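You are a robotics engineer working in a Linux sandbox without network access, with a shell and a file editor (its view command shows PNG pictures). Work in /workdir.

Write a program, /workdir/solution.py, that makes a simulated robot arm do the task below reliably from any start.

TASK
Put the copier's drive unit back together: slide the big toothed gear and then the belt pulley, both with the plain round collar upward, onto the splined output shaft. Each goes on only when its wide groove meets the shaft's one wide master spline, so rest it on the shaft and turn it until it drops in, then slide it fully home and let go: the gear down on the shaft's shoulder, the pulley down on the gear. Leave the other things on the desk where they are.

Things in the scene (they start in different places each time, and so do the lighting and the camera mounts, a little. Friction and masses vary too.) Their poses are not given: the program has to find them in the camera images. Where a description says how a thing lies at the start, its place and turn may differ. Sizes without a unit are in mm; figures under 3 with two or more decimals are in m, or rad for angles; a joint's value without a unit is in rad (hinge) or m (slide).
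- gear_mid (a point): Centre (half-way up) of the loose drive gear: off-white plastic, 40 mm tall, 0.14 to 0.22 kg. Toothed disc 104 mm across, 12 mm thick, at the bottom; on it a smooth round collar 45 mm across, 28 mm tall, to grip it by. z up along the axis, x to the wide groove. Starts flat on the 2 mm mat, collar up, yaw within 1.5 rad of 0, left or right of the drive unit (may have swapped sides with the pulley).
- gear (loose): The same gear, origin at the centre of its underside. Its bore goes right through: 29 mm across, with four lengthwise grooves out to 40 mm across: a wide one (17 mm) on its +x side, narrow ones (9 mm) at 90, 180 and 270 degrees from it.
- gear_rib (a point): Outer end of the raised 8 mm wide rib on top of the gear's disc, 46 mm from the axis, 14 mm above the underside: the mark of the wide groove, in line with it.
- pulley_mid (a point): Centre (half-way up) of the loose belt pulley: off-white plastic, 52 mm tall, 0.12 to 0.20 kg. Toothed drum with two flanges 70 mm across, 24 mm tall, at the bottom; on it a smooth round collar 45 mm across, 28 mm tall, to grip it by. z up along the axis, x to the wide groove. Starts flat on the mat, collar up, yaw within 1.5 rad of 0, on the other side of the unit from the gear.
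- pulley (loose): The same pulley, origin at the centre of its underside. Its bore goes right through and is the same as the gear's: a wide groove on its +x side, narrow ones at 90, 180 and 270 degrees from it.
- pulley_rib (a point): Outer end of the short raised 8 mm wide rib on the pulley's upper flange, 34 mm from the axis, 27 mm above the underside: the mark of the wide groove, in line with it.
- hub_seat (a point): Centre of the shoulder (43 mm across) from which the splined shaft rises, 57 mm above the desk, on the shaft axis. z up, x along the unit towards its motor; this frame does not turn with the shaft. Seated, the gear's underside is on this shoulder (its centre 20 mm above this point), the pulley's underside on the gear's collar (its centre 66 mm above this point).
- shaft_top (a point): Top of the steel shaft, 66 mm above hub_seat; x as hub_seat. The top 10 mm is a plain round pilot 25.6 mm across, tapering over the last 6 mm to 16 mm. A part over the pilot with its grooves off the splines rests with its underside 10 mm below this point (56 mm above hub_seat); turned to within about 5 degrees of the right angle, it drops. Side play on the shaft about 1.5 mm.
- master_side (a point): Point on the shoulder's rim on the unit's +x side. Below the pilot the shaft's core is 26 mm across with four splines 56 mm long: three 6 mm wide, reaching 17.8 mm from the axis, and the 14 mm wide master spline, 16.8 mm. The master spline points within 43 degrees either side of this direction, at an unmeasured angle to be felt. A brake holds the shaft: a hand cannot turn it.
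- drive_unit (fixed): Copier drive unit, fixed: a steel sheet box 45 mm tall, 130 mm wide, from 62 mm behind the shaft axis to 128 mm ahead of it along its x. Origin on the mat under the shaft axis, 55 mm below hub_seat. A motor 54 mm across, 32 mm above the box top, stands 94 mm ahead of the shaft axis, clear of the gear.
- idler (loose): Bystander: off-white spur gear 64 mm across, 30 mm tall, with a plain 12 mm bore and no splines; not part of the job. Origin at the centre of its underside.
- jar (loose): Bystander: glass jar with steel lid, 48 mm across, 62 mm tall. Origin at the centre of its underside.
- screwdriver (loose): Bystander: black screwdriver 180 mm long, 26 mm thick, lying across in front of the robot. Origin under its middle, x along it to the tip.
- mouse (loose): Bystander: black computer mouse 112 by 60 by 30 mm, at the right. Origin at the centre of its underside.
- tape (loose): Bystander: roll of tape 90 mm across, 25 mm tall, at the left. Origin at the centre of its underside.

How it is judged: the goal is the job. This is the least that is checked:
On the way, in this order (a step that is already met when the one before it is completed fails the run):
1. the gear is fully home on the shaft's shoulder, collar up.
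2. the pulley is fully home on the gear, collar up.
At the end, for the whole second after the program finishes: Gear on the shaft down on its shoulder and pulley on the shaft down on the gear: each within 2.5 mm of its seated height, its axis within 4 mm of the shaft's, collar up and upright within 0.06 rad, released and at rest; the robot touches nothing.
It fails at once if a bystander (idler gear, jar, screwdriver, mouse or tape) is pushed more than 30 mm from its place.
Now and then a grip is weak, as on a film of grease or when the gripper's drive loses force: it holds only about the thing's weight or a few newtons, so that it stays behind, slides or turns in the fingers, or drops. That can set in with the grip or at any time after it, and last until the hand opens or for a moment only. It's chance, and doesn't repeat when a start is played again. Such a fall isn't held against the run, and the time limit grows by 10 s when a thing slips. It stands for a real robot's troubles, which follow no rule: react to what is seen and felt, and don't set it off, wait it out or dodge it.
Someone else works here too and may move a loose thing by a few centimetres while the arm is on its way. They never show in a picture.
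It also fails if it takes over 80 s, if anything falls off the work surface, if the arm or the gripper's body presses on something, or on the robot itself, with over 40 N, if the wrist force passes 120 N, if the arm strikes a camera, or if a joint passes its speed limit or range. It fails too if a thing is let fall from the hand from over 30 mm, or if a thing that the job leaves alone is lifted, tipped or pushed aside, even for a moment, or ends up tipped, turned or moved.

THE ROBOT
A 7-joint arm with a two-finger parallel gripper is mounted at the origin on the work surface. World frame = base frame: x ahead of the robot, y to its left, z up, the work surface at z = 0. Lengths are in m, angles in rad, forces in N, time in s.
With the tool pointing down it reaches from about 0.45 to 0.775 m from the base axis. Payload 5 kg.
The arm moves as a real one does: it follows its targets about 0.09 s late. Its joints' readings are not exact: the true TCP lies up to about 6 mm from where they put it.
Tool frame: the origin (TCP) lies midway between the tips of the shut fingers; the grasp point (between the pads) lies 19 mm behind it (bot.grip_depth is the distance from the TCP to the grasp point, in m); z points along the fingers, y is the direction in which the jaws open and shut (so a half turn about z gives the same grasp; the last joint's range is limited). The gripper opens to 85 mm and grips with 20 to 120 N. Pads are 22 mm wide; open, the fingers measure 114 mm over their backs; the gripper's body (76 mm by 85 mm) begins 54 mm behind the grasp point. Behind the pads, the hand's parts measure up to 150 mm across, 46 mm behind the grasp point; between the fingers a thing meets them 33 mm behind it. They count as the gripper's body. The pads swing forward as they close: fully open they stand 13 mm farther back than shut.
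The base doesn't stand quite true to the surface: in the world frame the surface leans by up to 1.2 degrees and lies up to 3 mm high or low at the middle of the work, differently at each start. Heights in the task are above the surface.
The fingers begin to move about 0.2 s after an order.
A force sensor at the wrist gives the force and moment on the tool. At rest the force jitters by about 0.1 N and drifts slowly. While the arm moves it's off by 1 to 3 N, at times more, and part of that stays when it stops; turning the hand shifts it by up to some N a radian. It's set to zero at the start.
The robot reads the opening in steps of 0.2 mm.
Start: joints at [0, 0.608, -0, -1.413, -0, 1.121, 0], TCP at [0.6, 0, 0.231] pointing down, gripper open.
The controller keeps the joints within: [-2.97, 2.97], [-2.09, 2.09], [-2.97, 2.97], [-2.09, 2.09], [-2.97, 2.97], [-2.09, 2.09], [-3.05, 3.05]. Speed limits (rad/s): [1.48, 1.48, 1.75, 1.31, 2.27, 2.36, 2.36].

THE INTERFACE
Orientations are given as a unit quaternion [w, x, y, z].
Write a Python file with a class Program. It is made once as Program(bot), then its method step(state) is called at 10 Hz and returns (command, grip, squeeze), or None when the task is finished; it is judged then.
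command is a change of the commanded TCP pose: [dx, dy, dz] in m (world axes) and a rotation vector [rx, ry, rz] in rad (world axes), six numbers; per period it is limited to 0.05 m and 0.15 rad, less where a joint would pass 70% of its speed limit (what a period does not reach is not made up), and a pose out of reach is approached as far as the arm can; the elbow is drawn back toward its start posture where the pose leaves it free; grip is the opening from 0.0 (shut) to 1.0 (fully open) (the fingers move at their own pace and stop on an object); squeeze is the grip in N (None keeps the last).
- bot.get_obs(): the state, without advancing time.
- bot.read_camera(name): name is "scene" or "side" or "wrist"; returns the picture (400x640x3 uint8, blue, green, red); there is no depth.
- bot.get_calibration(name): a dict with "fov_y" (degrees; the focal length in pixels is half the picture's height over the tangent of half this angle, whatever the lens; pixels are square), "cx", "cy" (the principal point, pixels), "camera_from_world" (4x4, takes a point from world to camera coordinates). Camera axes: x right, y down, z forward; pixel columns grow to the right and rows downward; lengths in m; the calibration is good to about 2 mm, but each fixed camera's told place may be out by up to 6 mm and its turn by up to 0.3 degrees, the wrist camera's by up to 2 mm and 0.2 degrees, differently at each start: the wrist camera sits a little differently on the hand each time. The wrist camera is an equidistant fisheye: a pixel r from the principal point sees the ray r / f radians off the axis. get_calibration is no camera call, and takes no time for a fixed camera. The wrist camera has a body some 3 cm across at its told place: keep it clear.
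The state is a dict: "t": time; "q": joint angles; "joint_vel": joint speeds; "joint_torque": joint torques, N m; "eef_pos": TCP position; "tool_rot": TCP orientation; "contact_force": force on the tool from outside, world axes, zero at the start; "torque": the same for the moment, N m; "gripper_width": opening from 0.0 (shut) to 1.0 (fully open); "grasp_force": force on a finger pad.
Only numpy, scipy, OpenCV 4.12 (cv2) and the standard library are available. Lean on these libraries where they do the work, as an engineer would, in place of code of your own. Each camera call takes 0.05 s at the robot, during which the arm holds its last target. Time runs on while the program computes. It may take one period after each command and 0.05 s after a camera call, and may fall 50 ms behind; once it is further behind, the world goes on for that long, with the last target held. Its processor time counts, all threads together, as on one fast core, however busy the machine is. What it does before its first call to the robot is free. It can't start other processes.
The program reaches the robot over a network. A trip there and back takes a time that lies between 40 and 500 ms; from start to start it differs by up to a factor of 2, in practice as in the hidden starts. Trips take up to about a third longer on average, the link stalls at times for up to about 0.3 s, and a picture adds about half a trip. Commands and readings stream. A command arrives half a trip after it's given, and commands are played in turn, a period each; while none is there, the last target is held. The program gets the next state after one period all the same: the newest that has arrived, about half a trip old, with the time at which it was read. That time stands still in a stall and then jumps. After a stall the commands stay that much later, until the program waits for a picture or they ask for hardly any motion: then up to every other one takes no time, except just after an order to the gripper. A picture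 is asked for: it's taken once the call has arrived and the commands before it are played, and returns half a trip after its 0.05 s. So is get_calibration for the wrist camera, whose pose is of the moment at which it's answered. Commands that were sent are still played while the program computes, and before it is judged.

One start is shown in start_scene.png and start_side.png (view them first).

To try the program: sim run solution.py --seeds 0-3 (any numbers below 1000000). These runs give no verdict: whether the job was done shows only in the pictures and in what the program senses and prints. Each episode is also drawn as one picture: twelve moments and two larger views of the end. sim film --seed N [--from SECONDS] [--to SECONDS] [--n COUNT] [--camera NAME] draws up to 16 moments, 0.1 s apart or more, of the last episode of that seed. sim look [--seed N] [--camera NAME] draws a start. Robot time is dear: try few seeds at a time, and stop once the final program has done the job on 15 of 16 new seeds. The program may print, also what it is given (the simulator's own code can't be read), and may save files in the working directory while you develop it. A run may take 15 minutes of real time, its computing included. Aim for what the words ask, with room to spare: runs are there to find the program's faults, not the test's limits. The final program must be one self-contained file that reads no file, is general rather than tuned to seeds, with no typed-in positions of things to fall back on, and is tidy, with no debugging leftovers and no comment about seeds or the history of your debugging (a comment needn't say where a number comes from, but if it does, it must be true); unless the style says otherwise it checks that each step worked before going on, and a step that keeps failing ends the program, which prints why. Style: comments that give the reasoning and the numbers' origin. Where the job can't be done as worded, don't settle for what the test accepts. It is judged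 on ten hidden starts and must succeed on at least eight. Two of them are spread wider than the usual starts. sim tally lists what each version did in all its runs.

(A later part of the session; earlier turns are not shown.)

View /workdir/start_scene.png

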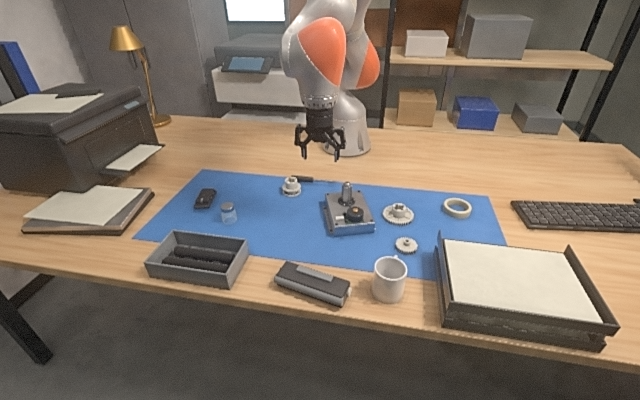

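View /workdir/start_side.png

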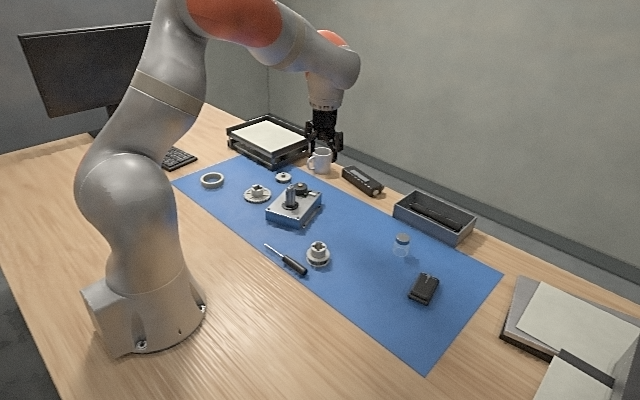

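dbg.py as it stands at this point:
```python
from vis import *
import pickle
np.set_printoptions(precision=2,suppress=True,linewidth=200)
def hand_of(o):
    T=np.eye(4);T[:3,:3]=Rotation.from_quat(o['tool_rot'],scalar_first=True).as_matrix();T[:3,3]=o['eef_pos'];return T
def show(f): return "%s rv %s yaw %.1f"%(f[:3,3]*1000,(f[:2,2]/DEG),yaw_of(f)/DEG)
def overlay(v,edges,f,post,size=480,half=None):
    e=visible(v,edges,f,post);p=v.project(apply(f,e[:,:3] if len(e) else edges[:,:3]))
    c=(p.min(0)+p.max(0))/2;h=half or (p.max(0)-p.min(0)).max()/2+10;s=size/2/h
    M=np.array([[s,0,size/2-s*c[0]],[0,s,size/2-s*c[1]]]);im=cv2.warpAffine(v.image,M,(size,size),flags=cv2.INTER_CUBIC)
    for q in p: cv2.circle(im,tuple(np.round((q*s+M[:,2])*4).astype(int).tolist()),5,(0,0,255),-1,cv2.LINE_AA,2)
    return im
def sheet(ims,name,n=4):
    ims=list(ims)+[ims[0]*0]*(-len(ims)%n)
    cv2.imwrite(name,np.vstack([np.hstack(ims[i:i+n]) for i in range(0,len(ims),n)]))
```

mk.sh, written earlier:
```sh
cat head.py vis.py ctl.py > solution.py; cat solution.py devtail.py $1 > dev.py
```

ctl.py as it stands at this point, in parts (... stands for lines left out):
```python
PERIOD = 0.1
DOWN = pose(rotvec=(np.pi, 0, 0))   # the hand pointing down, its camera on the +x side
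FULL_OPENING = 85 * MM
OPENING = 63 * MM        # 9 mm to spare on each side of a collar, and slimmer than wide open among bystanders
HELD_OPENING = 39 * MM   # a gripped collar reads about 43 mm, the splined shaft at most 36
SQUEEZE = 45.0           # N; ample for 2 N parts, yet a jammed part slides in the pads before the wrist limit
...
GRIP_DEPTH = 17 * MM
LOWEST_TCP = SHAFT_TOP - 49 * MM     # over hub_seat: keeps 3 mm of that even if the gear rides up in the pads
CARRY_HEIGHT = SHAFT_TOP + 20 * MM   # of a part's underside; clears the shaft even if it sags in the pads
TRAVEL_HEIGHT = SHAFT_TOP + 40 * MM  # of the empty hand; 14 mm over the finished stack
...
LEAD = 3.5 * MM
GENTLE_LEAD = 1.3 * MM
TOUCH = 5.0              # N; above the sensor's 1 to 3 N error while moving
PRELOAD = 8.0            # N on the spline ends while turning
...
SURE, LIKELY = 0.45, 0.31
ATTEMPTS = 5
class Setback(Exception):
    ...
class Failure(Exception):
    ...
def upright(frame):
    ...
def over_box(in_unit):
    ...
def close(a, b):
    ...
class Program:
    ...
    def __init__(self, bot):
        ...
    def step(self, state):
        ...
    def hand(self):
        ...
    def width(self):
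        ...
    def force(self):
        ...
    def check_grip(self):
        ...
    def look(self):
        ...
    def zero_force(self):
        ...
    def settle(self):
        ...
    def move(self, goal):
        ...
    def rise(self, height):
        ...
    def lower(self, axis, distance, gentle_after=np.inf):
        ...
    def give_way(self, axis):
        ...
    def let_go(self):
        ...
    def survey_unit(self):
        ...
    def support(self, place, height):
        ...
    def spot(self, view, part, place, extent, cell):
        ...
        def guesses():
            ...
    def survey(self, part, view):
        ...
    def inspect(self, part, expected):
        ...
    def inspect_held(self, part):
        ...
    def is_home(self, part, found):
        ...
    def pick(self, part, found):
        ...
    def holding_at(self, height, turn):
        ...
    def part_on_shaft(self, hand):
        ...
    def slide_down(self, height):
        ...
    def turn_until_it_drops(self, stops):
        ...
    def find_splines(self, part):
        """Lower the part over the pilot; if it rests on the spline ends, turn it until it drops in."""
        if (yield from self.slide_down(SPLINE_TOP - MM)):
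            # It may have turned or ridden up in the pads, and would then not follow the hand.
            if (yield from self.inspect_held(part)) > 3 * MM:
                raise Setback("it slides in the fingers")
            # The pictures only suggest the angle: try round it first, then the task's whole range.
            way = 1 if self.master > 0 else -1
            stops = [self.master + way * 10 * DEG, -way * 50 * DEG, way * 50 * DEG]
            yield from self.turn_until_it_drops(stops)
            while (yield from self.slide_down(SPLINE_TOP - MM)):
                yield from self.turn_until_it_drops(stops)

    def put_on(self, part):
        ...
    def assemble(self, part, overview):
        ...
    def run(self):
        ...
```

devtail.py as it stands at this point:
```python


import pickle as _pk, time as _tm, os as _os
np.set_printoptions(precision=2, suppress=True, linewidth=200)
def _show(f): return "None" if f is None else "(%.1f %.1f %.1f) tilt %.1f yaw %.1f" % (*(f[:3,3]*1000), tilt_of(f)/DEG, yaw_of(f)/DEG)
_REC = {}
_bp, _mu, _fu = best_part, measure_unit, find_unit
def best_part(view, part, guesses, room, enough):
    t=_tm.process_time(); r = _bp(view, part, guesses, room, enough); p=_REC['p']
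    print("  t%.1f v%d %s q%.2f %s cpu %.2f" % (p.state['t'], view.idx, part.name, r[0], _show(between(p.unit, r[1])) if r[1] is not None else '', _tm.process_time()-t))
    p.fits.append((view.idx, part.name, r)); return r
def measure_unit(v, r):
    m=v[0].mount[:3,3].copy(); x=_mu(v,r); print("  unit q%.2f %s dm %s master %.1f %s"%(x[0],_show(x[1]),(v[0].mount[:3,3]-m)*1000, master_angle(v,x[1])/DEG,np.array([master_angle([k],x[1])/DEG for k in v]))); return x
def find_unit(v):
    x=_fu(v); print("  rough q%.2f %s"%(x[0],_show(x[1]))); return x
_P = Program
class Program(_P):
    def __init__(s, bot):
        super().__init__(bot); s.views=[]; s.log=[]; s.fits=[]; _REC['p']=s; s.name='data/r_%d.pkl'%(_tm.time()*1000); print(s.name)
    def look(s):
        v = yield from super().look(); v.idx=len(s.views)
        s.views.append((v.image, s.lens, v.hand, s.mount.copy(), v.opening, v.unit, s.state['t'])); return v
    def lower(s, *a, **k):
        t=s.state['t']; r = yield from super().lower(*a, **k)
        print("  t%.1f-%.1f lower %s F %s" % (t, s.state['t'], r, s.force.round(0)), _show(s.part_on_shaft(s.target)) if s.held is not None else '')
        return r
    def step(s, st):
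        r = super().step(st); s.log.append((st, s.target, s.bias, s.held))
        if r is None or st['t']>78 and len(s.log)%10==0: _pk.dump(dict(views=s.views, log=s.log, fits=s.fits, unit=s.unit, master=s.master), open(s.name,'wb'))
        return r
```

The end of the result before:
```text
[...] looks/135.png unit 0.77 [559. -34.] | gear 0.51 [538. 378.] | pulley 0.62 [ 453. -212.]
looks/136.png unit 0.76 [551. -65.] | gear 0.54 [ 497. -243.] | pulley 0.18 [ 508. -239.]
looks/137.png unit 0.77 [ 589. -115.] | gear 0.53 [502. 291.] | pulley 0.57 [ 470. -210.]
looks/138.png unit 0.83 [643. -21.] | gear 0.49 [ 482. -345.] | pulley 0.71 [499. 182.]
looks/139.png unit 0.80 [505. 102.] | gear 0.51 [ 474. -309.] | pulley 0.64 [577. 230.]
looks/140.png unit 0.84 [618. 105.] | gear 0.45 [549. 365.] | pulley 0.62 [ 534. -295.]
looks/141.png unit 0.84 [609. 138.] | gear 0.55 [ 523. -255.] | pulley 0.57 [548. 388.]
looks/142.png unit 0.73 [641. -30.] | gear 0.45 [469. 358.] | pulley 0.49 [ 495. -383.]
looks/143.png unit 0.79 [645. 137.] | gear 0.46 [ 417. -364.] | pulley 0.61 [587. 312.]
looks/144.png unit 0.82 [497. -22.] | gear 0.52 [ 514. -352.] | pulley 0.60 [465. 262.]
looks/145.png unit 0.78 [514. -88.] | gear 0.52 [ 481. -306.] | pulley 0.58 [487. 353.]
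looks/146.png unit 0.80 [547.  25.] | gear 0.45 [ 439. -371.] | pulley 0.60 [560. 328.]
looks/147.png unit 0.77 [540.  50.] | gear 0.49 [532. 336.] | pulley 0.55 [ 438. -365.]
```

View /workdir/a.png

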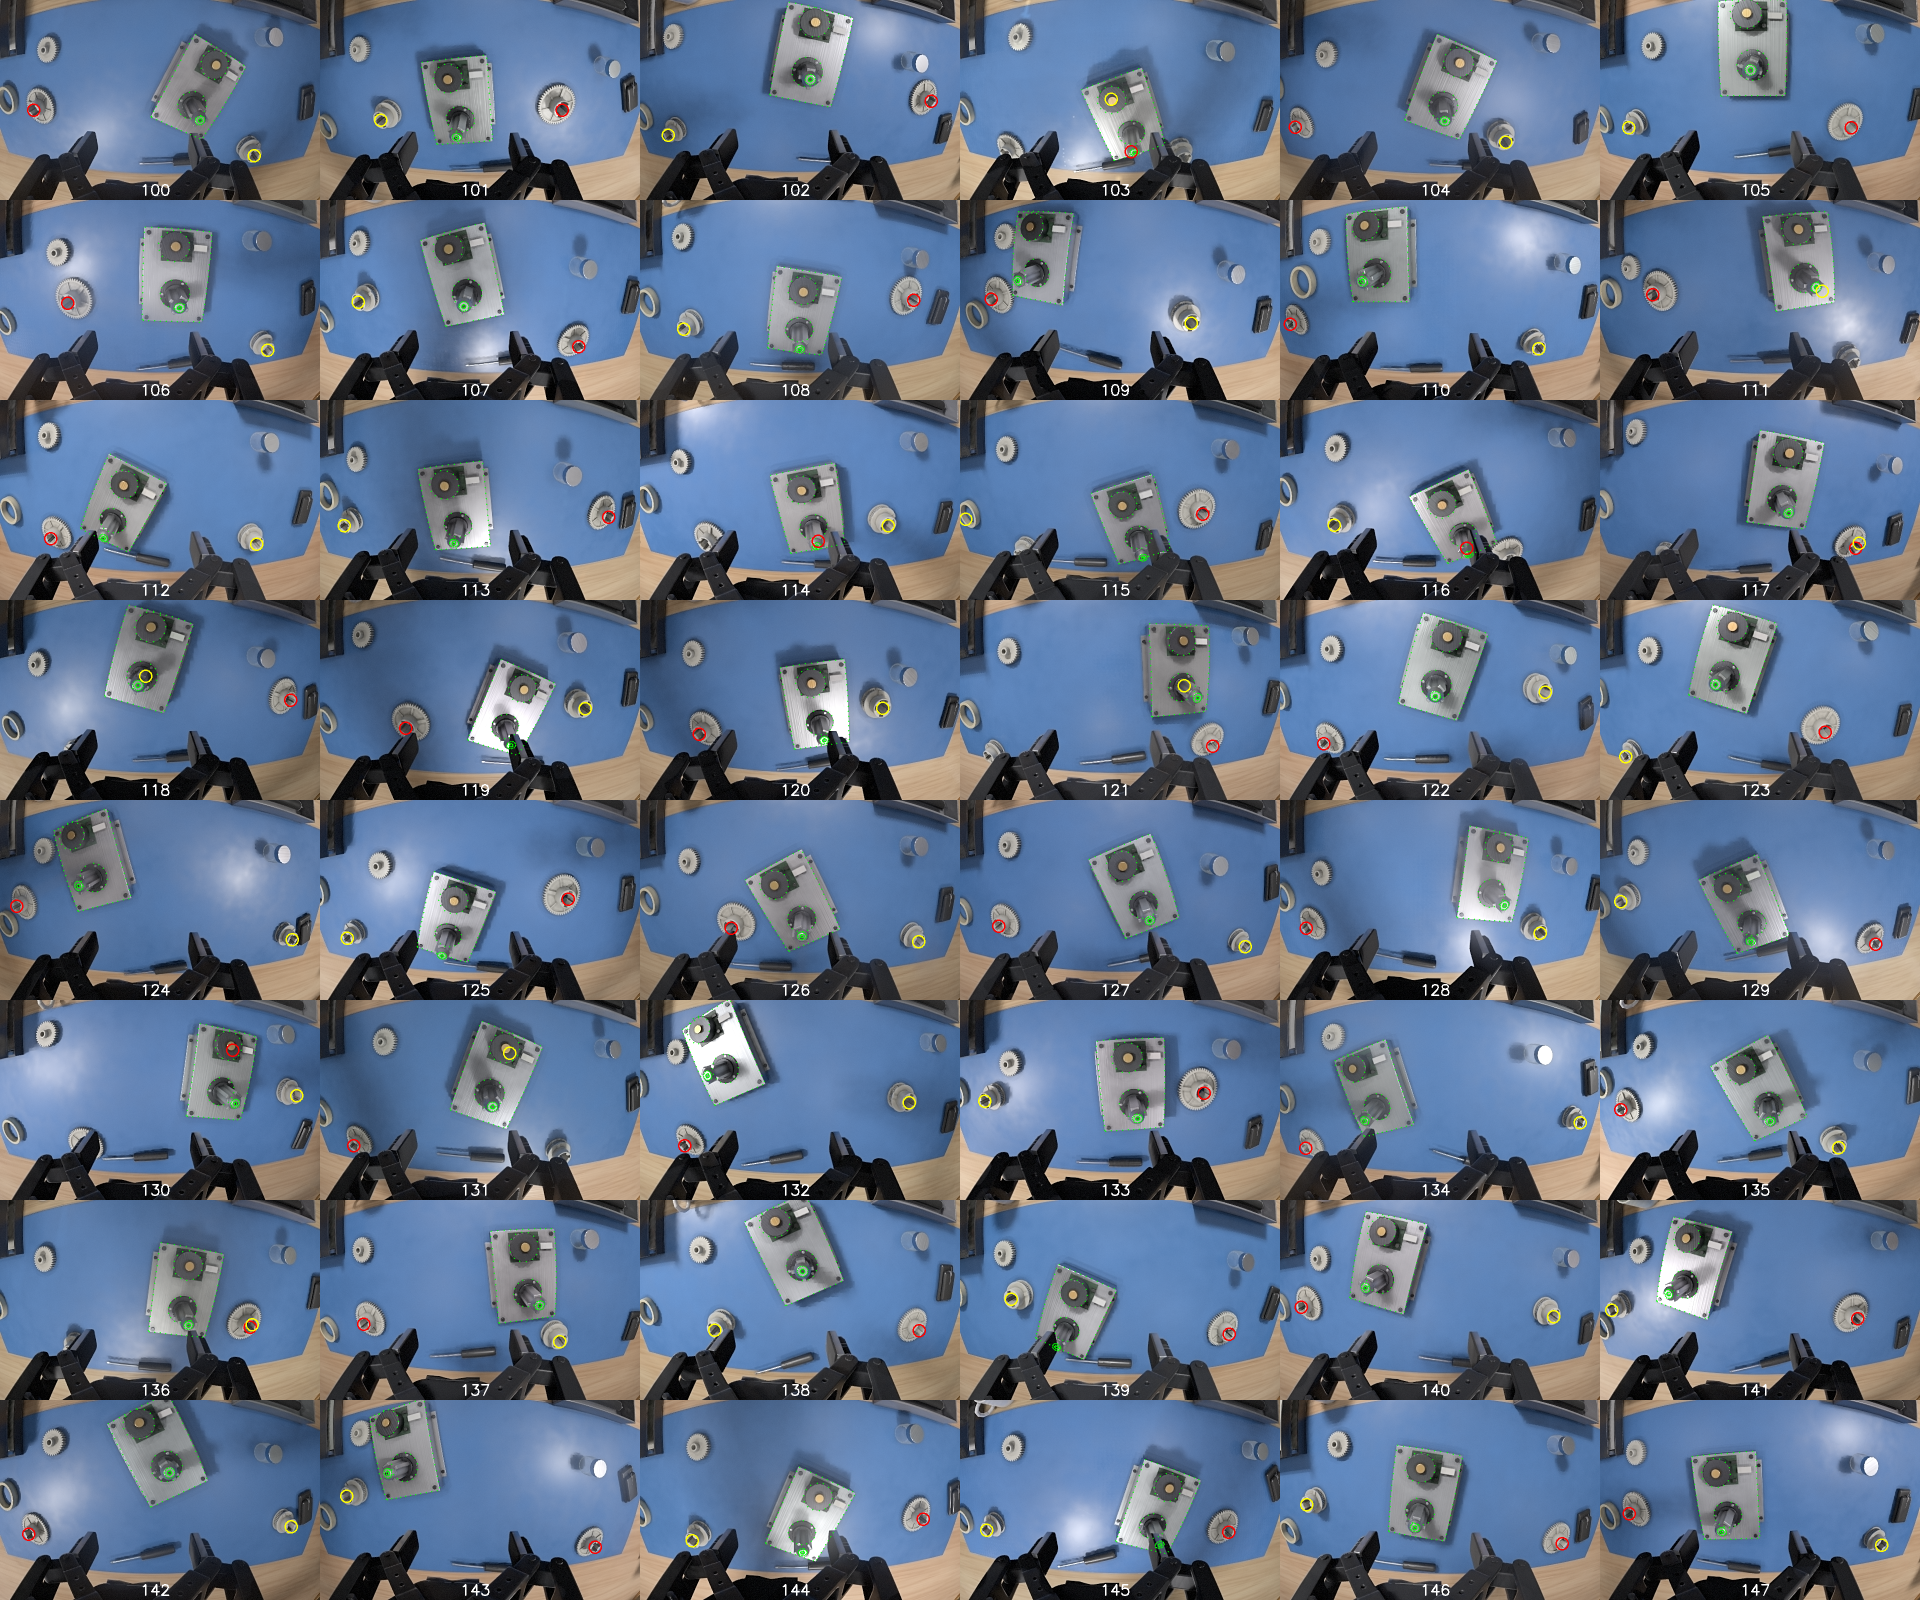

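```bash
cd /workdir; cat > inj_angle.py <<'E'
_ma = master_angle
def master_angle(v,u):
    a=_ma(v,u); return a + (-1 if a>0 else 1)*OFF*DEG
E
cat > inj_drop.py <<'E'
_Q = Program
class Program(_Q):
    done = None
    def step(s, st):
        r = super().step(st)
        if r and s.done is None and s.held is not None and (s.held[2,3]>0.029)==(WHICH=='pulley'):
            p = s.part_on_shaft(s.target)
            if np.hypot(*p[:2,3]) < DIST*MM: s.done = st['t']; print('INJECT drop', st['t'])
        if r and s.done is not None and st['t'] < s.done+0.25: r = (r[0], 0.62, r[2])
        return r
E
(cat inj_angle.py; echo OFF=25) > x.py; sh mk.sh x.py; sim run dev.py --seeds 6
(cat inj_drop.py; echo "WHICH='gear';DIST=90") > x.py; sh mk.sh x.py; sim run dev.py --seeds 7
(cat inj_drop.py; echo "WHICH='pulley';DIST=90") > x.py; sh mk.sh x.py; sim run dev.py --seeds 8
```

```text
seed 6: ran (54.1 s, 1.1 s of it while the program computed)
  peaks (forces smoothed over 0.04 s; joint_speed as a share of its limit): {'wrist_N': 23.03, 'joint_speed': 0.56}
  printed:
    data/r_1799215995801.pkl
      rough q0.79 (526.9 -32.1 62.6) tilt 1.8 yaw -7.8
      unit q0.83 (528.8 -31.8 63.7) tilt 0.8 yaw -7.6 dm [0.67 0.11 0.  ] master 16.0 [16. 16.]
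      t4.5 v0 gear q0.56 (-45.2 212.5 -59.0) tilt 0.8 yaw -25.1 cpu 0.20
      t6.3 v3 gear q0.62 (-43.9 210.4 -57.1) tilt 0.5 yaw -25.4 cpu 0.08
      t7.3 v4 gear q0.67 (-43.1 211.0 -56.2) tilt 0.3 yaw -25.5 cpu 0.08
      t7.5-8.8 lower False F [0. 0. 0.] 
      t9.9 v5 gear q0.68 (-43.0 210.9 -44.2) tilt 0.4 yaw -25.4 cpu 0.09
      t12.4 v6 gear q0.55 (-0.3 0.2 86.0) tilt 0.3 yaw 16.0 cpu 0.07
      t12.7-14.2 lower True F [-3.  1. 26.] (0.0 0.0 55.1) tilt 0.0 yaw 16.0
      t14.5 v7 gear q0.60 (-0.2 -0.1 54.8) tilt 0.1 yaw 16.0 cpu 0.08
      t29.6-30.4 lower False F [-0.  0.  0.] (-0.2 -0.2 52.0) tilt 0.1 yaw 41.2
      t30.4-37.3 lower True F [-3.  1. 19.] (-0.2 -0.2 -1.1) tilt 0.1 yaw 41.2
      t38.9 v8 gear q0.43 (-0.4 0.2 -1.9) tilt 0.5 yaw 41.2 cpu 0.09
      t38.9 v8 gear q0.43 (-0.4 0.2 -1.9) tilt 0.4 yaw 41.2 cpu 0.35
    38.9 s: the gear is home
      t38.9 v0 pulley q0.62 (62.3 -178.2 -57.4) tilt 0.5 yaw 68.8 cpu 0.20
      t40.6 v9 pulley q0.79 (64.5 -176.3 -55.4) tilt 0.3 yaw 68.3 cpu 0.08
      t41.7 v10 pulley q0.78 (65.0 -176.8 -54.8) tilt 0.4 yaw 68.4 cpu 0.07
      t41.9-43.1 lower False F [0. 0. 0.] 
      t44.5 v11 pulley q0.71 (64.9 -176.6 -42.2) tilt 0.8 yaw 68.3 cpu 0.07
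      t46.6 v12 pulley q0.60 (-0.7 0.2 86.1) tilt 1.0 yaw 41.1 cpu 0.09
      t46.9-49.6 lower False F [ 0. -0. -0.] (-0.0 0.0 52.0) tilt 0.0 yaw 41.2
      t49.6-51.4 lower True F [ 2. -1. 20.] (-0.0 -0.0 40.5) tilt 0.0 yaw 41.2
      t52.7 v13 pulley q0.51 (1.1 0.4 40.1) tilt 0.6 yaw 41.2 cpu 0.09
    52.7 s: the pulley is home
seed 6 drawn, picture: /workdir/pics/film_9_6.png
1 run
seed 7: ran (22.81 s, 1.04 s of it while the program computed)
  peaks (forces smoothed over 0.04 s; joint_speed as a share of its limit): {'wrist_N': 8.94, 'joint_speed': 0.57}
  printed:
    data/r_1799216132903.pkl
      rough q0.76 (544.0 -38.1 60.3) tilt 1.2 yaw -16.2
      unit q0.74 (546.1 -38.5 60.9) tilt 0.9 yaw -16.1 dm [0.8  1.16 0.  ] master -5.0 [-6. -4.]
      t4.5 v0 gear q0.47 (84.1 -354.8 -56.7) tilt 0.8 yaw 61.0 cpu 0.22
      t6.8 v3 gear q0.64 (86.0 -352.0 -56.1) tilt 0.2 yaw 60.2 cpu 0.08
      t8.0 v4 gear q0.67 (86.6 -352.5 -55.7) tilt 0.3 yaw 60.3 cpu 0.08
      t8.2-9.4 lower False F [-1. -0. -1.] 
      t10.5 v5 gear q0.65 (86.2 -352.1 -44.5) tilt 0.5 yaw 60.2 cpu 0.08
    INJECT drop 12.6
    13.9 s: gear: it slipped out of the fingers
      t15.5 v7 gear q0.00  cpu 0.00
      t15.5 v7 gear q0.10 (-18.8 -11.7 -11.3) tilt 1.5 yaw 79.3 cpu 0.23
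    15.5 s: gear: it isn't where it was expected
      t16.9 v8 gear q0.29 (-156.4 515.7 -60.8) tilt 2.5 yaw 87.7 cpu 0.30
      t18.6 v9 gear q0.09 (-18.6 23.7 -8.7) tilt 1.4 yaw 101.8 cpu 0.25
      t21.4 v10 gear q0.07 (0.1 2.2 2.1) tilt 0.9 yaw -37.2 cpu 0.24
    Stopped at 21.4 s: the gear isn't to be seen standing collar up
seed 7 drawn, picture: /workdir/pics/film_10_7.png
1 run
seed 8: ran (40.85 s, 1.5 s of it while the program computed)
  peaks (forces smoothed over 0.04 s; joint_speed as a share of its limit): {'wrist_N': 26.58, 'joint_speed': 0.52}; upsets: ['gear was moved 16 mm at 6.1 s']
  printed:
    data/r_1799216194415.pkl
      rough q0.75 (612.6 -4.6 58.8) tilt 0.7 yaw 16.0
      unit q0.63 (614.8 -5.0 59.8) tilt 0.4 yaw 16.0 dm [0.98 1.13 0.  ] master -26.5 [-26. -27.]
      t4.6 v0 gear q0.51 (-26.9 306.0 -59.3) tilt 1.0 yaw -35.8 cpu 0.21
      t6.7 v3 gear q0.00  cpu 0.00
      t6.7 v3 gear q0.66 (-15.4 313.9 -56.7) tilt 0.4 yaw -35.3 cpu 0.12
      t7.9 v4 gear q0.65 (-14.5 314.5 -55.8) tilt 0.1 yaw -35.4 cpu 0.08
      t8.1-9.4 lower False F [ 0.  0. -0.] 
      t10.6 v5 gear q0.65 (-14.5 314.8 -43.8) tilt 0.3 yaw -35.4 cpu 0.08
      t13.4 v6 gear q0.62 (-0.1 0.1 86.0) tilt 0.2 yaw -26.5 cpu 0.08
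      t13.7-15.7 lower False F [ 1. -0. -0.] (-0.0 0.0 52.0) tilt 0.0 yaw -26.5
      t15.7-20.7 lower True F [-4. -0. 25.] (0.0 -0.0 -0.7) tilt 0.0 yaw -26.5
      t22.4 v7 gear q0.51 (-0.4 -0.2 -1.5) tilt 0.4 yaw -26.5 cpu 0.08
    22.4 s: the gear is home
      t22.4 v0 pulley q0.54 (-289.0 -243.1 -58.6) tilt 0.6 yaw -63.0 cpu 0.20
      t24.4 v8 pulley q0.80 (-283.6 -241.6 -57.0) tilt 0.2 yaw -62.9 cpu 0.08
      t25.5 v9 pulley q0.72 (-283.2 -241.5 -55.9) tilt 0.4 yaw -62.9 cpu 0.08
      t25.8-27.6 lower False F [ 0. -0. -0.] 
      t29.1 v10 pulley q0.60 (-283.2 -241.7 -43.6) tilt 0.6 yaw -62.8 cpu 0.12
    INJECT drop 31.0167
    31.9 s: pulley: it slipped out of the fingers
      t33.3 v12 pulley q0.00  cpu 0.00
      t33.3 v12 pulley q0.12 (-8.1 4.7 -11.4) tilt 2.5 yaw 110.0 cpu 0.28
    33.3 s: pulley: it isn't where it was expected
      t34.8 v13 pulley q0.15 (-3.8 -5.4 -9.2) tilt 6.4 yaw -23.2 cpu 0.37
      t36.5 v14 pulley q0.16 (24.0 39.6 -4.1) tilt 4.1 yaw -28.6 cpu 0.28
      t39.3 v15 pulley q0.22 (-130.9 -100.4 -60.6) tilt 4.4 yaw 148.3 cpu 0.30
    Stopped at 39.3 s: the pulley isn't to be seen standing collar up
seed 8 drawn, picture: /workdir/pics/film_11_8.png
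1 run
```

```bash
cd /workdir; python3 - <<'E'
from dbg import *
ims=[]
for f,idx in (('1799216132903',(6,7,8)),('1799216194415',(11,12,13))):
    d=pickle.load(open('data/r_%s.pkl'%f,'rb'));ims+=[d['views'][i][0] for i in idx]
sheet(ims,'a.png',3)
d=pickle.load(open('data/r_1799215995801.pkl','rb'))
for st,tg,b,h in d['log']:
    if 13.8<st['t']<15.5 or 28.6<st['t']<31.5:
        print(round(st['t'],1),show(between(d['unit'],tg@h)),(st['contact_force']-b).round(1),st['torque'])
E
```

View /workdir/a.png

```text
13.8 [ 0.    0.   54.96] rv [ 0. -0.] yaw 16.0 [0.1 0.4 0.3] [-0.03  0.03 -0.02]
13.9 [ 0.    0.   54.64] rv [ 0. -0.] yaw 16.0 [ 0.2 -0.2  0.4] [-0.02  0.02 -0.03]
14.0 [ 0.    0.   53.96] rv [ 0. -0.] yaw 16.0 [ 0.6 -0.   1.9] [ 0.01 -0.06  0.  ]
14.1 [ 0.    0.   55.11] rv [ 0. -0.] yaw 16.0 [-0.7  0.7 13.5] [0.16 0.27 0.  ]
14.2 [ 0.    0.   55.11] rv [ 0. -0.] yaw 16.0 [-3.   1.4 25.9] [ 0.33  0.81 -0.  ]
14.3 [-0.21 -0.09 54.7 ] rv [0.11 0.04] yaw 17.2 [-0.8  0.7  6. ] [ 0.11  0.29 -0.01]
14.6 [-0.21 -0.1  54.67] rv [0.11 0.05] yaw 18.4 [0.4 0.7 3.2] [ 0.01  0.08 -0.01]
14.6 [-0.2  -0.1  54.63] rv [0.1  0.05] yaw 19.6 [0.4 0.7 3.2] [ 0.01  0.08 -0.01]
14.6 [-0.2  -0.11 54.59] rv [0.1  0.05] yaw 20.8 [0.4 0.7 3.2] [ 0.01  0.08 -0.01]
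14.9 [-0.2  -0.11 54.56] rv [0.1  0.05] yaw 22.0 [0.1 0.1 3.9] [ 0.05  0.05 -0.01]
15.0 [-0.2  -0.11 54.53] rv [0.1  0.06] yaw 23.2 [0.1 0.5 4.7] [ 0.05  0.02 -0.03]
15.1 [-0.2  -0.12 54.51] rv [0.1  0.06] yaw 24.4 [0.4 0.3 5.2] [ 0.01  0.05 -0.03]
15.2 [-0.19 -0.12 54.49] rv [0.1  0.06] yaw 25.6 [0.6 0.3 5.9] [ 0.02  0.06 -0.02]
15.3 [-0.19 -0.12 54.48] rv [0.1  0.06] yaw 26.0 [0.4 0.2 6.4] [ 0.    0.07 -0.02]
15.4 [-0.19 -0.12 54.47] rv [0.1  0.06] yaw 26.0 [0.4 0.7 6.9] [ 0.02  0.05 -0.03]
28.6 [-0.18 -0.14 54.45] rv [0.09 0.07] yaw 30.4 [ 0.5 -0.   6.9] [-0.01  0.03 -0.02]
28.7 [-0.18 -0.14 54.44] rv [0.09 0.07] yaw 31.6 [-0.1  0.1  6.3] [ 0.02  0.05 -0.03]
28.8 [-0.18 -0.15 54.43] rv [0.09 0.07] yaw 32.8 [0.3 0.2 7.1] [ 0.01  0.02 -0.03]
28.9 [-0.17 -0.15 54.41] rv [0.09 0.07] yaw 34.0 [0.  0.4 6.1] [ 0.03  0.05 -0.06]
29.0 [-0.17 -0.15 54.4 ] rv [0.09 0.08] yaw 35.2 [-0.   0.2  6.2] [ 0.02  0.02 -0.03]
29.1 [-0.17 -0.16 54.38] rv [0.09 0.08] yaw 36.4 [0.3 0.6 5.3] [ 0.07  0.01 -0.03]
29.2 [-0.16 -0.16 54.35] rv [0.08 0.08] yaw 37.6 [0.8 0.5 4.5] [ 0.11 -0.03 -0.03]
29.3 [-0.16 -0.16 54.32] rv [0.08 0.08] yaw 38.8 [0.7 1.1 3.6] [ 0.16 -0.1  -0.02]
29.4 [-0.16 -0.17 54.28] rv [0.08 0.08] yaw 40.0 [0.1 0.6 3.1] [ 0.13 -0.08 -0.04]
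29.5 [-0.15 -0.17 54.23] rv [0.08 0.08] yaw 41.2 [0.4 0.5 2.3] [ 0.07 -0.04 -0.02]
29.6 [-0.15 -0.17 53.03] rv [0.08 0.08] yaw 41.2 [ 0.2  0.  -0.4] [-0.02  0.01  0.  ]
29.7 [-0.15 -0.17 52.98] rv [0.08 0.08] yaw 41.2 [ 0.  -0.2 -0.1] [-0.01  0.01  0.01]
29.8 [-0.15 -0.17 52.94] rv [0.08 0.08] yaw 41.2 [-0.  -0.3  0.1] [-0.03  0.    0.  ]
29.9 [-0.15 -0.17 52.81] rv [0.08 0.08] yaw 41.2 [-0.4  0.7  0.7] [ 0.    0.   -0.04]
30.0 [-0.15 -0.17 52.04] rv [0.08 0.08] yaw 41.2 [0.  0.5 0.1] [-0.02  0.   -0.01]
30.1 [-0.15 -0.17 52.  ] rv [0.08 0.08] yaw 41.2 [-0.   0.7  0.4] [-0.01  0.01 -0.03]
30.2 [-0.15 -0.17 52.  ] rv [0.08 0.08] yaw 41.2 [-0.2  0.4  0.4] [-0.02 -0.   -0.03]
30.3 [-0.15 -0.17 52.  ] rv [0.08 0.08] yaw 41.2 [-0.1  0.2  0.4] [-0.01  0.02 -0.01]
30.4 [-0.15 -0.17 48.68] rv [0.08 0.08] yaw 41.2 [-0.4  0.3  0.2] [-0.02  0.02 -0.02]
30.5 [-0.15 -0.17 48.47] rv [0.08 0.08] yaw 41.2 [-0.   0.5  0.3] [ 0.   -0.01 -0.  ]
30.6 [-0.15 -0.17 48.45] rv [0.08 0.08] yaw 41.2 [-0.2  0.6  0.2] [-0.02  0.02 -0.02]
30.7 [-0.15 -0.17 48.32] rv [0.08 0.08] yaw 41.2 [0.2 0.8 1. ] [-0.01  0.01  0.  ]
30.8 [-0.15 -0.17 45.93] rv [0.08 0.08] yaw 41.2 [-0.   0.1 -0.7] [-0.05  0.02 -0.  ]
30.8 [-0.15 -0.17 45.51] rv [0.08 0.08] yaw 41.2 [ 0.3  0.4 -0.8] [0.   0.01 0.  ]
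31.0 [-0.15 -0.17 44.9 ] rv [0.08 0.08] yaw 41.2 [-0.1  0.3  0.4] [-0.02  0.01 -0.02]
31.1 [-0.15 -0.17 44.64] rv [0.08 0.08] yaw 41.2 [-0.1  0.3  0.8] [-0.    0.01 -0.04]
31.2 [-0.15 -0.17 42.94] rv [0.08 0.08] yaw 41.2 [-0.2  0.3 -0.3] [-0.01  0.01 -0.04]
31.3 [-0.15 -0.17 42.05] rv [0.08 0.08] yaw 41.2 [-0.6  0.1  0.3] [-0.04  0.01 -0.02]
31.4 [-0.15 -0.17 41.53] rv [0.08 0.08] yaw 41.2 [-0.2  0.3  0.2] [-0.02  0.03 -0.01]
```

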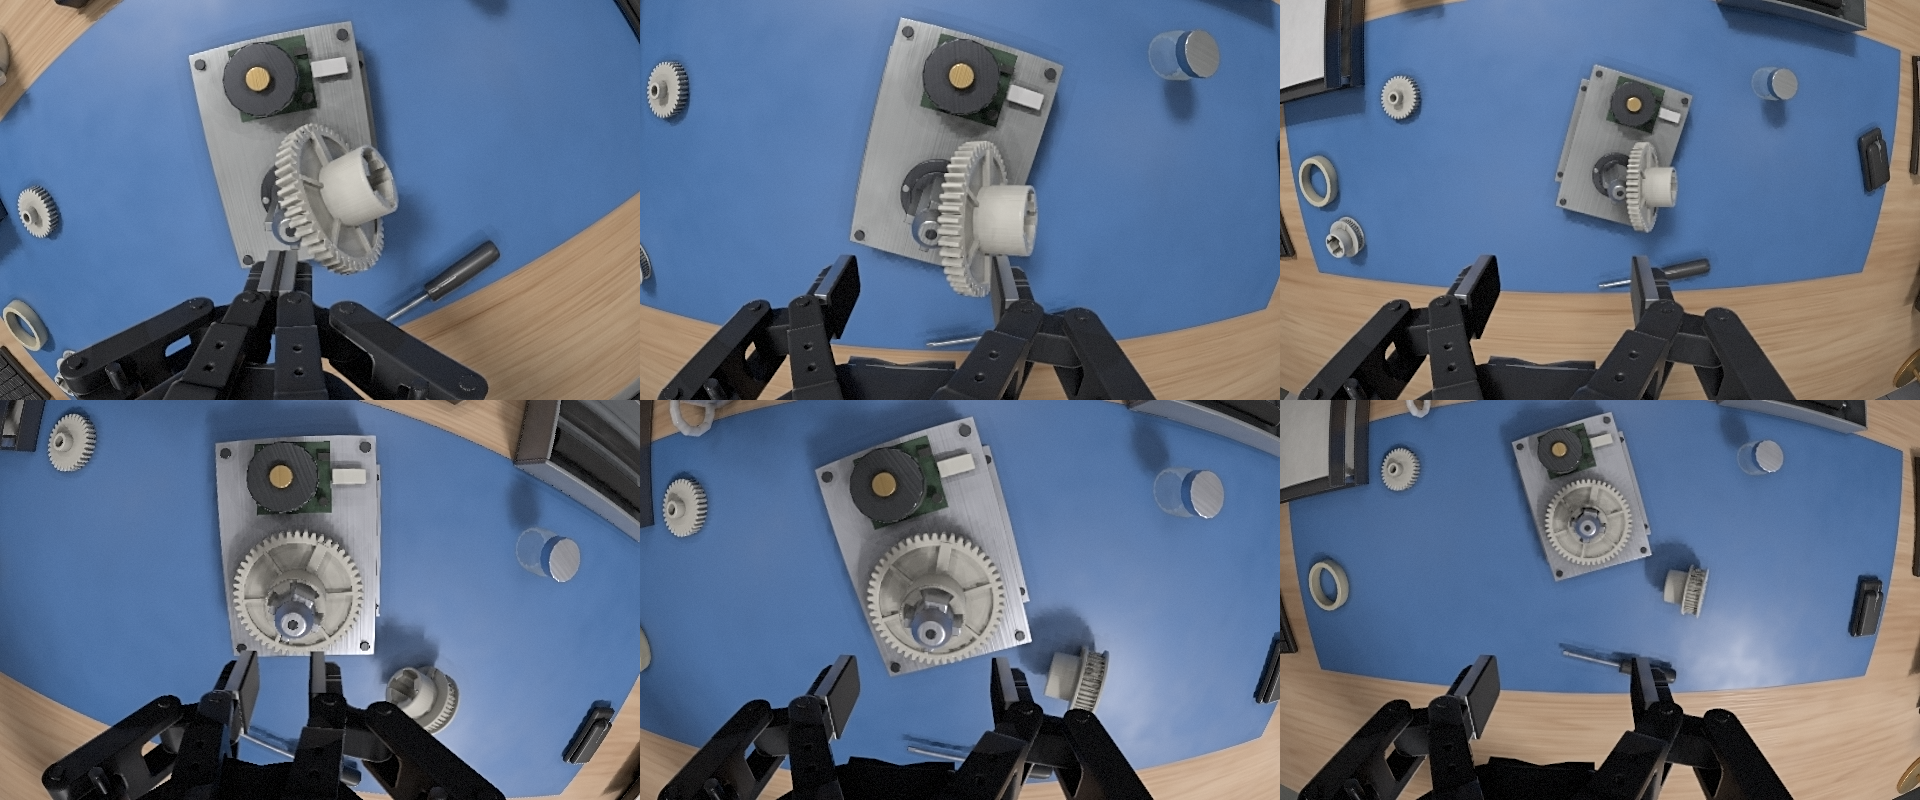

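```bash
cd /workdir; python3 - <<'E'
s=open('ctl.py').read()
s=s.replace("stops = [self.master + way * 10 * DEG, -way * 50 * DEG, way * 50 * DEG]","stops = [self.master - way * 8 * DEG, way * 48 * DEG, -way * 48 * DEG]")
open('ctl.py','w').write(s)
s=open('devtail.py').read()
s=s.replace('''    print("  t%.1f v%d %s q''','''    if VERBOSE or r[0]<SURE: print("  t%.1f v%d %s q''').replace('_REC = {}','_REC = {}; VERBOSE=False').replace('''        print("  t%.1f-%.1f lower''','''        if r or VERBOSE: print("  t%.1f-%.1f lower''').replace('''print("  rough q%.2f %s"%(x[0],_show(x[1]))); ''','')
s=s.replace("    def step(s, st):","""    def inspect_held(s, part):
        b=s.held; r = yield from super().inspect_held(part); d=between(b,s.held)
        if r>1.5*MM or abs(yaw_of(d))>2*DEG: print("  t%.1f in-hand change"%s.state['t'], _show(d), round(s.state['grasp_force']))
        return r
    def step(s, st):""")
open('devtail.py','w').write(s)
from dbg import *
for f,a,b in (('1799215491681',26.6,28.6),('1799215284695',41.8,49.5)):
  d=pickle.load(open('data/r_%s.pkl'%f,'rb'))
  for st,tg,bb,h in d['log']:
    if a<st['t']<min(b,a+4.5): print(round(st['t'],1),(st['eef_pos']*1000).round(),(st['contact_force']).round(1),round(st['gripper_width']*85,1),round(st['grasp_force'],1))
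E
sh mk.sh; sim run dev.py --seeds 9-14
```

```text
26.6 [513. 375.  45.] [-0.  -0.5 -0.2] 63.0 0.0
26.7 [513. 375.  45.] [-0.3 -0.7 -0.3] 63.0 0.0
26.8 [513. 375.  45.] [-0.6 -0.9  0. ] 63.0 0.0
26.9 [513. 375.  45.] [-0.3 -0.9  0.4] 63.0 0.0
27.0 [513. 375.  45.] [-0.3 -0.7  0.1] 63.0 0.0
27.1 [513. 375.  45.] [-0.4 -1.1 -0.1] 52.4 0.0
27.2 [513. 375.  45.] [-1.3 -1.2  7.4] 42.8 45.0
27.3 [513. 375.  45.] [-1.3 -1.3  8.2] 42.8 45.0
27.4 [513. 375.  46.] [-0.6 -0.9 -2. ] 42.8 45.8
27.5 [513. 375.  49.] [-0.5  0.  -2. ] 43.5 23.2
27.6 [513. 375.  54.] [-0.4 -0.4 -1.2] 43.7 16.1
27.7 [513. 375.  56.] [ 0.  -0.2  0. ] 43.7 8.7
27.8 [513. 375.  57.] [ 0.4 -0.2 -0.1] 43.1 16.4
28.3 [513. 375.  57.] [ 0.1 -0.2  1. ] 42.8 18.1
28.4 [513. 375.  57.] [-0.   0.   1.7] 42.8 19.1
28.5 [513. 375.  56.] [ 0.3 -0.   1.8] 42.8 19.9
28.6 [513. 375.  56.] [0.1 0.  1.9] 42.8 19.9
41.8 [534. 207.  41.] [-0.3 -0.1  0.5] 63.0 0.0
41.9 [534. 207.  41.] [-0.4 -0.4  0.6] 63.0 0.0
42.0 [534. 207.  41.] [-0.1 -0.1  0.5] 63.0 0.0
42.1 [534. 207.  41.] [-0.4 -0.1  0.6] 60.6 0.0
42.2 [534. 207.  41.] [-0.2 -0.2  0.4] 46.1 0.0
42.3 [534. 207.  41.] [-2.  -0.8 11.8] 42.8 44.3
42.4 [534. 207.  41.] [-1.6 -0.9 10.1] 42.8 44.2
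42.5 [534. 207.  44.] [-0.1  0.4 -1.9] 42.6 45.8
42.6 [534. 207.  49.] [-0.7 -0.5 -0.5] 42.6 45.8
42.7 [535. 207.  52.] [-0.5  0.1 -1. ] 42.6 45.8
42.8 [534. 207.  53.] [-0.7 -0.3 -1.6] 42.6 45.8
42.9 [534. 207.  53.] [-0.6 -0.4 -2. ] 42.6 45.8
43.2 [534. 207.  53.] [-0.5 -0.4 -3.1] 42.6 45.8
43.3 [534. 207.  57.] [-0.6  0.2 -3.9] 42.6 47.3
43.4 [535. 207.  70.] [-0.8  0.3 -3.5] 42.6 47.3
43.5 [535. 207.  92.] [-1.9  0.7 -2.2] 42.6 47.3
43.6 [536. 207. 119.] [ 0.5 -0.   2.4] 42.6 47.3
43.7 [536. 207. 143.] [-1.4  0.1 -0.8] 42.6 47.3
43.8 [536. 207. 165.] [-0.8  0.8 -0.2] 42.6 47.3
43.9 [537. 207. 177.] [-0.8  0.2  0.8] 42.6 47.3
44.0 [537. 205. 181.] [-0.7  1.4 -0.7] 42.6 47.3
44.1 [538. 198. 182.] [-0.4  1.  -1.5] 42.6 47.3
44.2 [540. 186. 181.] [-1.   0.9 -1.3] 42.6 47.3
44.3 [544. 169. 181.] [-0.2  0.6 -1.3] 42.6 47.3
44.4 [547. 149. 181.] [ 0.9 -0.3 -1.3] 42.6 47.3
44.5 [552. 127. 181.] [ 0.2  0.4 -0.2] 42.6 47.3
44.6 [556. 103. 181.] [ 0.3  0.8 -1.3] 42.6 47.3
44.7 [561.  80. 181.] [ 0.2  0.3 -1.9] 42.6 47.3
44.8 [565.  57. 181.] [ 1.5 -0.3 -1.9] 42.6 47.3
44.9 [569.  37. 181.] [ 0.5 -0.2 -2. ] 42.6 47.3
45.0 [572.  20. 181.] [ 1.1 -0.  -2. ] 42.6 47.3
45.1 [574.   8. 181.] [ 0.5  0.1 -0.6] 42.6 47.3
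45.2 [575.   1. 181.] [-0.3 -0.1 -1.2] 42.6 47.3
45.3 [576.  -1. 181.] [ 0.6  0.1 -1.1] 42.6 47.3
45.4 [576.  -1. 181.] [ 0.6  0.6 -1.2] 42.6 47.3
45.5 [576.  -1. 181.] [ 0.8  0.7 -1.3] 42.6 47.3
45.6 [576.  -1. 181.] [ 1.   0.6 -1.5] 42.6 47.3
45.7 [576.  -1. 181.] [ 0.7  0.3 -1.6] 42.6 47.3
45.8 [576.  -1. 181.] [ 0.6  0.3 -1.2] 42.6 47.3
45.9 [576.  -1. 181.] [ 0.7  0.4 -1.1] 42.6 47.3
46.0 [576.  -1. 181.] [ 0.9  0.4 -1.1] 42.6 47.3
46.1 [576.  -1. 181.] [ 0.5  0.5 -1.5] 42.6 47.3
46.2 [576.  -1. 181.] [ 0.6  0.5 -1.3] 42.6 47.3
seed 9: ran (39.05 s, 1.04 s of it while the program computed)
  peaks (forces smoothed over 0.04 s; joint_speed as a share of its limit): {'wrist_N': 38.49, 'joint_speed': 0.58}; upsets: ['gear was moved 22 mm at 6.8 s']
  printed:
    data/r_1799216359608.pkl
      unit q0.74 (507.2 -144.2 60.8) tilt 0.8 yaw 15.4 dm [ 0.27 -0.19  0.  ] master 29.0 [29. 29.]
      t4.5 v0 gear q0.41 (62.4 549.0 -61.5) tilt 0.6 yaw 72.3 cpu 0.41
      t7.7 v3 gear q0.00  cpu 0.00
      t17.2-22.0 lower True F [-8.  3. 37.] (0.0 0.0 -1.0) tilt 0.0 yaw 29.0
    23.6 s: the gear is home
      t35.0-36.1 lower True F [-1.  7. 27.] (0.0 -0.0 41.0) tilt 0.0 yaw 29.0
    37.6 s: the pulley is home
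seed 10: ran (36.66 s, 0.95 s of it while the program computed)
  peaks (forces smoothed over 0.04 s; joint_speed as a share of its limit): {'wrist_N': 22.71, 'joint_speed': 0.57}
  printed:
    data/r_1799216359641.pkl
      unit q0.73 (606.3 5.0 59.8) tilt 0.9 yaw -20.6 dm [1.76 2.   0.  ] master 22.0 [22. 22.]
      t16.4-20.7 lower True F [-5. -2. 26.] (0.0 0.0 -0.1) tilt 0.0 yaw 22.0
    22.2 s: the gear is home
      t32.4-33.8 lower True F [ 1.  0. 11.] (0.0 0.0 41.2) tilt 0.0 yaw 22.0
    35.2 s: the pulley is home
seed 11: ran (38.21 s, 1.05 s of it while the program computed)
  peaks (forces smoothed over 0.04 s; joint_speed as a share of its limit): {'wrist_N': 20.61, 'joint_speed': 0.57}
  printed:
    data/r_1799216359550.pkl
      unit q0.73 (570.1 -47.0 56.8) tilt 0.8 yaw -27.5 dm [ 2.26 -0.27  0.  ] master -19.5 [-19.  -19.5]
      t5.0 v0 gear q0.45 (-176.6 325.7 -58.8) tilt 1.1 yaw -38.6 cpu 0.70
      t16.9-21.4 lower True F [ 1.  1. 12.] (0.0 0.0 0.4) tilt 0.0 yaw -19.5
    23.0 s: the gear is home
      t34.3-35.5 lower True F [-1. -1. 21.] (0.0 0.0 40.9) tilt 0.0 yaw -19.5
    36.8 s: the pulley is home
seed 12: ran (36.77 s, 0.88 s of it while the program computed)
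  peaks (forces smoothed over 0.04 s; joint_speed as a share of its limit): {'wrist_N': 25.0, 'joint_speed': 0.52}
  printed:
    data/r_1799216359562.pkl
      unit q0.76 (631.1 110.9 63.0) tilt 0.9 yaw -19.0 dm [-0.31  0.73  0.  ] master -21.0 [-21. -21.]
      t16.1-20.4 lower True F [-6. -1. 28.] (-0.0 0.0 -1.0) tilt 0.0 yaw -21.0
    21.9 s: the gear is home
      t32.1-33.7 lower True F [ 1. -2. 13.] (0.0 -0.0 40.3) tilt 0.0 yaw -21.0
    35.4 s: the pulley is home
seed 13: ran (37.65 s, 0.91 s of it while the program computed)
  peaks (forces smoothed over 0.04 s; joint_speed as a share of its limit): {'wrist_N': 15.88, 'joint_speed': 0.54}; upsets: ['gear was moved 32 mm at 5.3 s']
  printed:
    data/r_1799216446357.pkl
      unit q0.85 (594.3 -78.4 60.1) tilt 0.6 yaw -14.2 dm [ 0.16 -0.68  0.  ] master -5.0 [-5.  -4.5]
      t6.5 v3 gear q0.00  cpu 0.00
      t16.1-20.6 lower True F [0. 2. 9.] (0.0 0.0 -0.1) tilt 0.0 yaw -5.0
    22.4 s: the gear is home
      t33.7-35.0 lower True F [ 1. -2. 19.] (0.0 0.0 40.2) tilt 0.0 yaw -5.0
    36.2 s: the pulley is home
seed 14: ran (35.34 s, 0.73 s of it while the program computed)
  peaks (forces smoothed over 0.04 s; joint_speed as a share of its limit): {'wrist_N': 28.44, 'joint_speed': 0.54}
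  printed:
    data/r_1799216451389.pkl
      unit q0.73 (539.8 -119.5 60.9) tilt 0.5 yaw 20.1 dm [1.12 0.36 0.  ] master 20.5 [20. 21.]
      t15.5-19.6 lower True F [-7.  2. 33.] (0.0 -0.0 -0.4) tilt 0.0 yaw 20.5
    21.1 s: the gear is home
      t31.8-32.8 lower True F [-1.  5. 21.] (0.0 0.0 41.2) tilt 0.0 yaw 20.5
    34.0 s: the pulley is home
seed 9 drawn, picture: /workdir/pics/film_17_9.png
seed 10 drawn, picture: /workdir/pics/film_17_10.png
seed 11 drawn, picture: /workdir/pics/film_17_11.png
seed 12 drawn, picture: /workdir/pics/film_17_12.png
seed 13 drawn, picture: /workdir/pics/film_17_13.png
seed 14 drawn, picture: /workdir/pics/film_17_14.png
6 run
```

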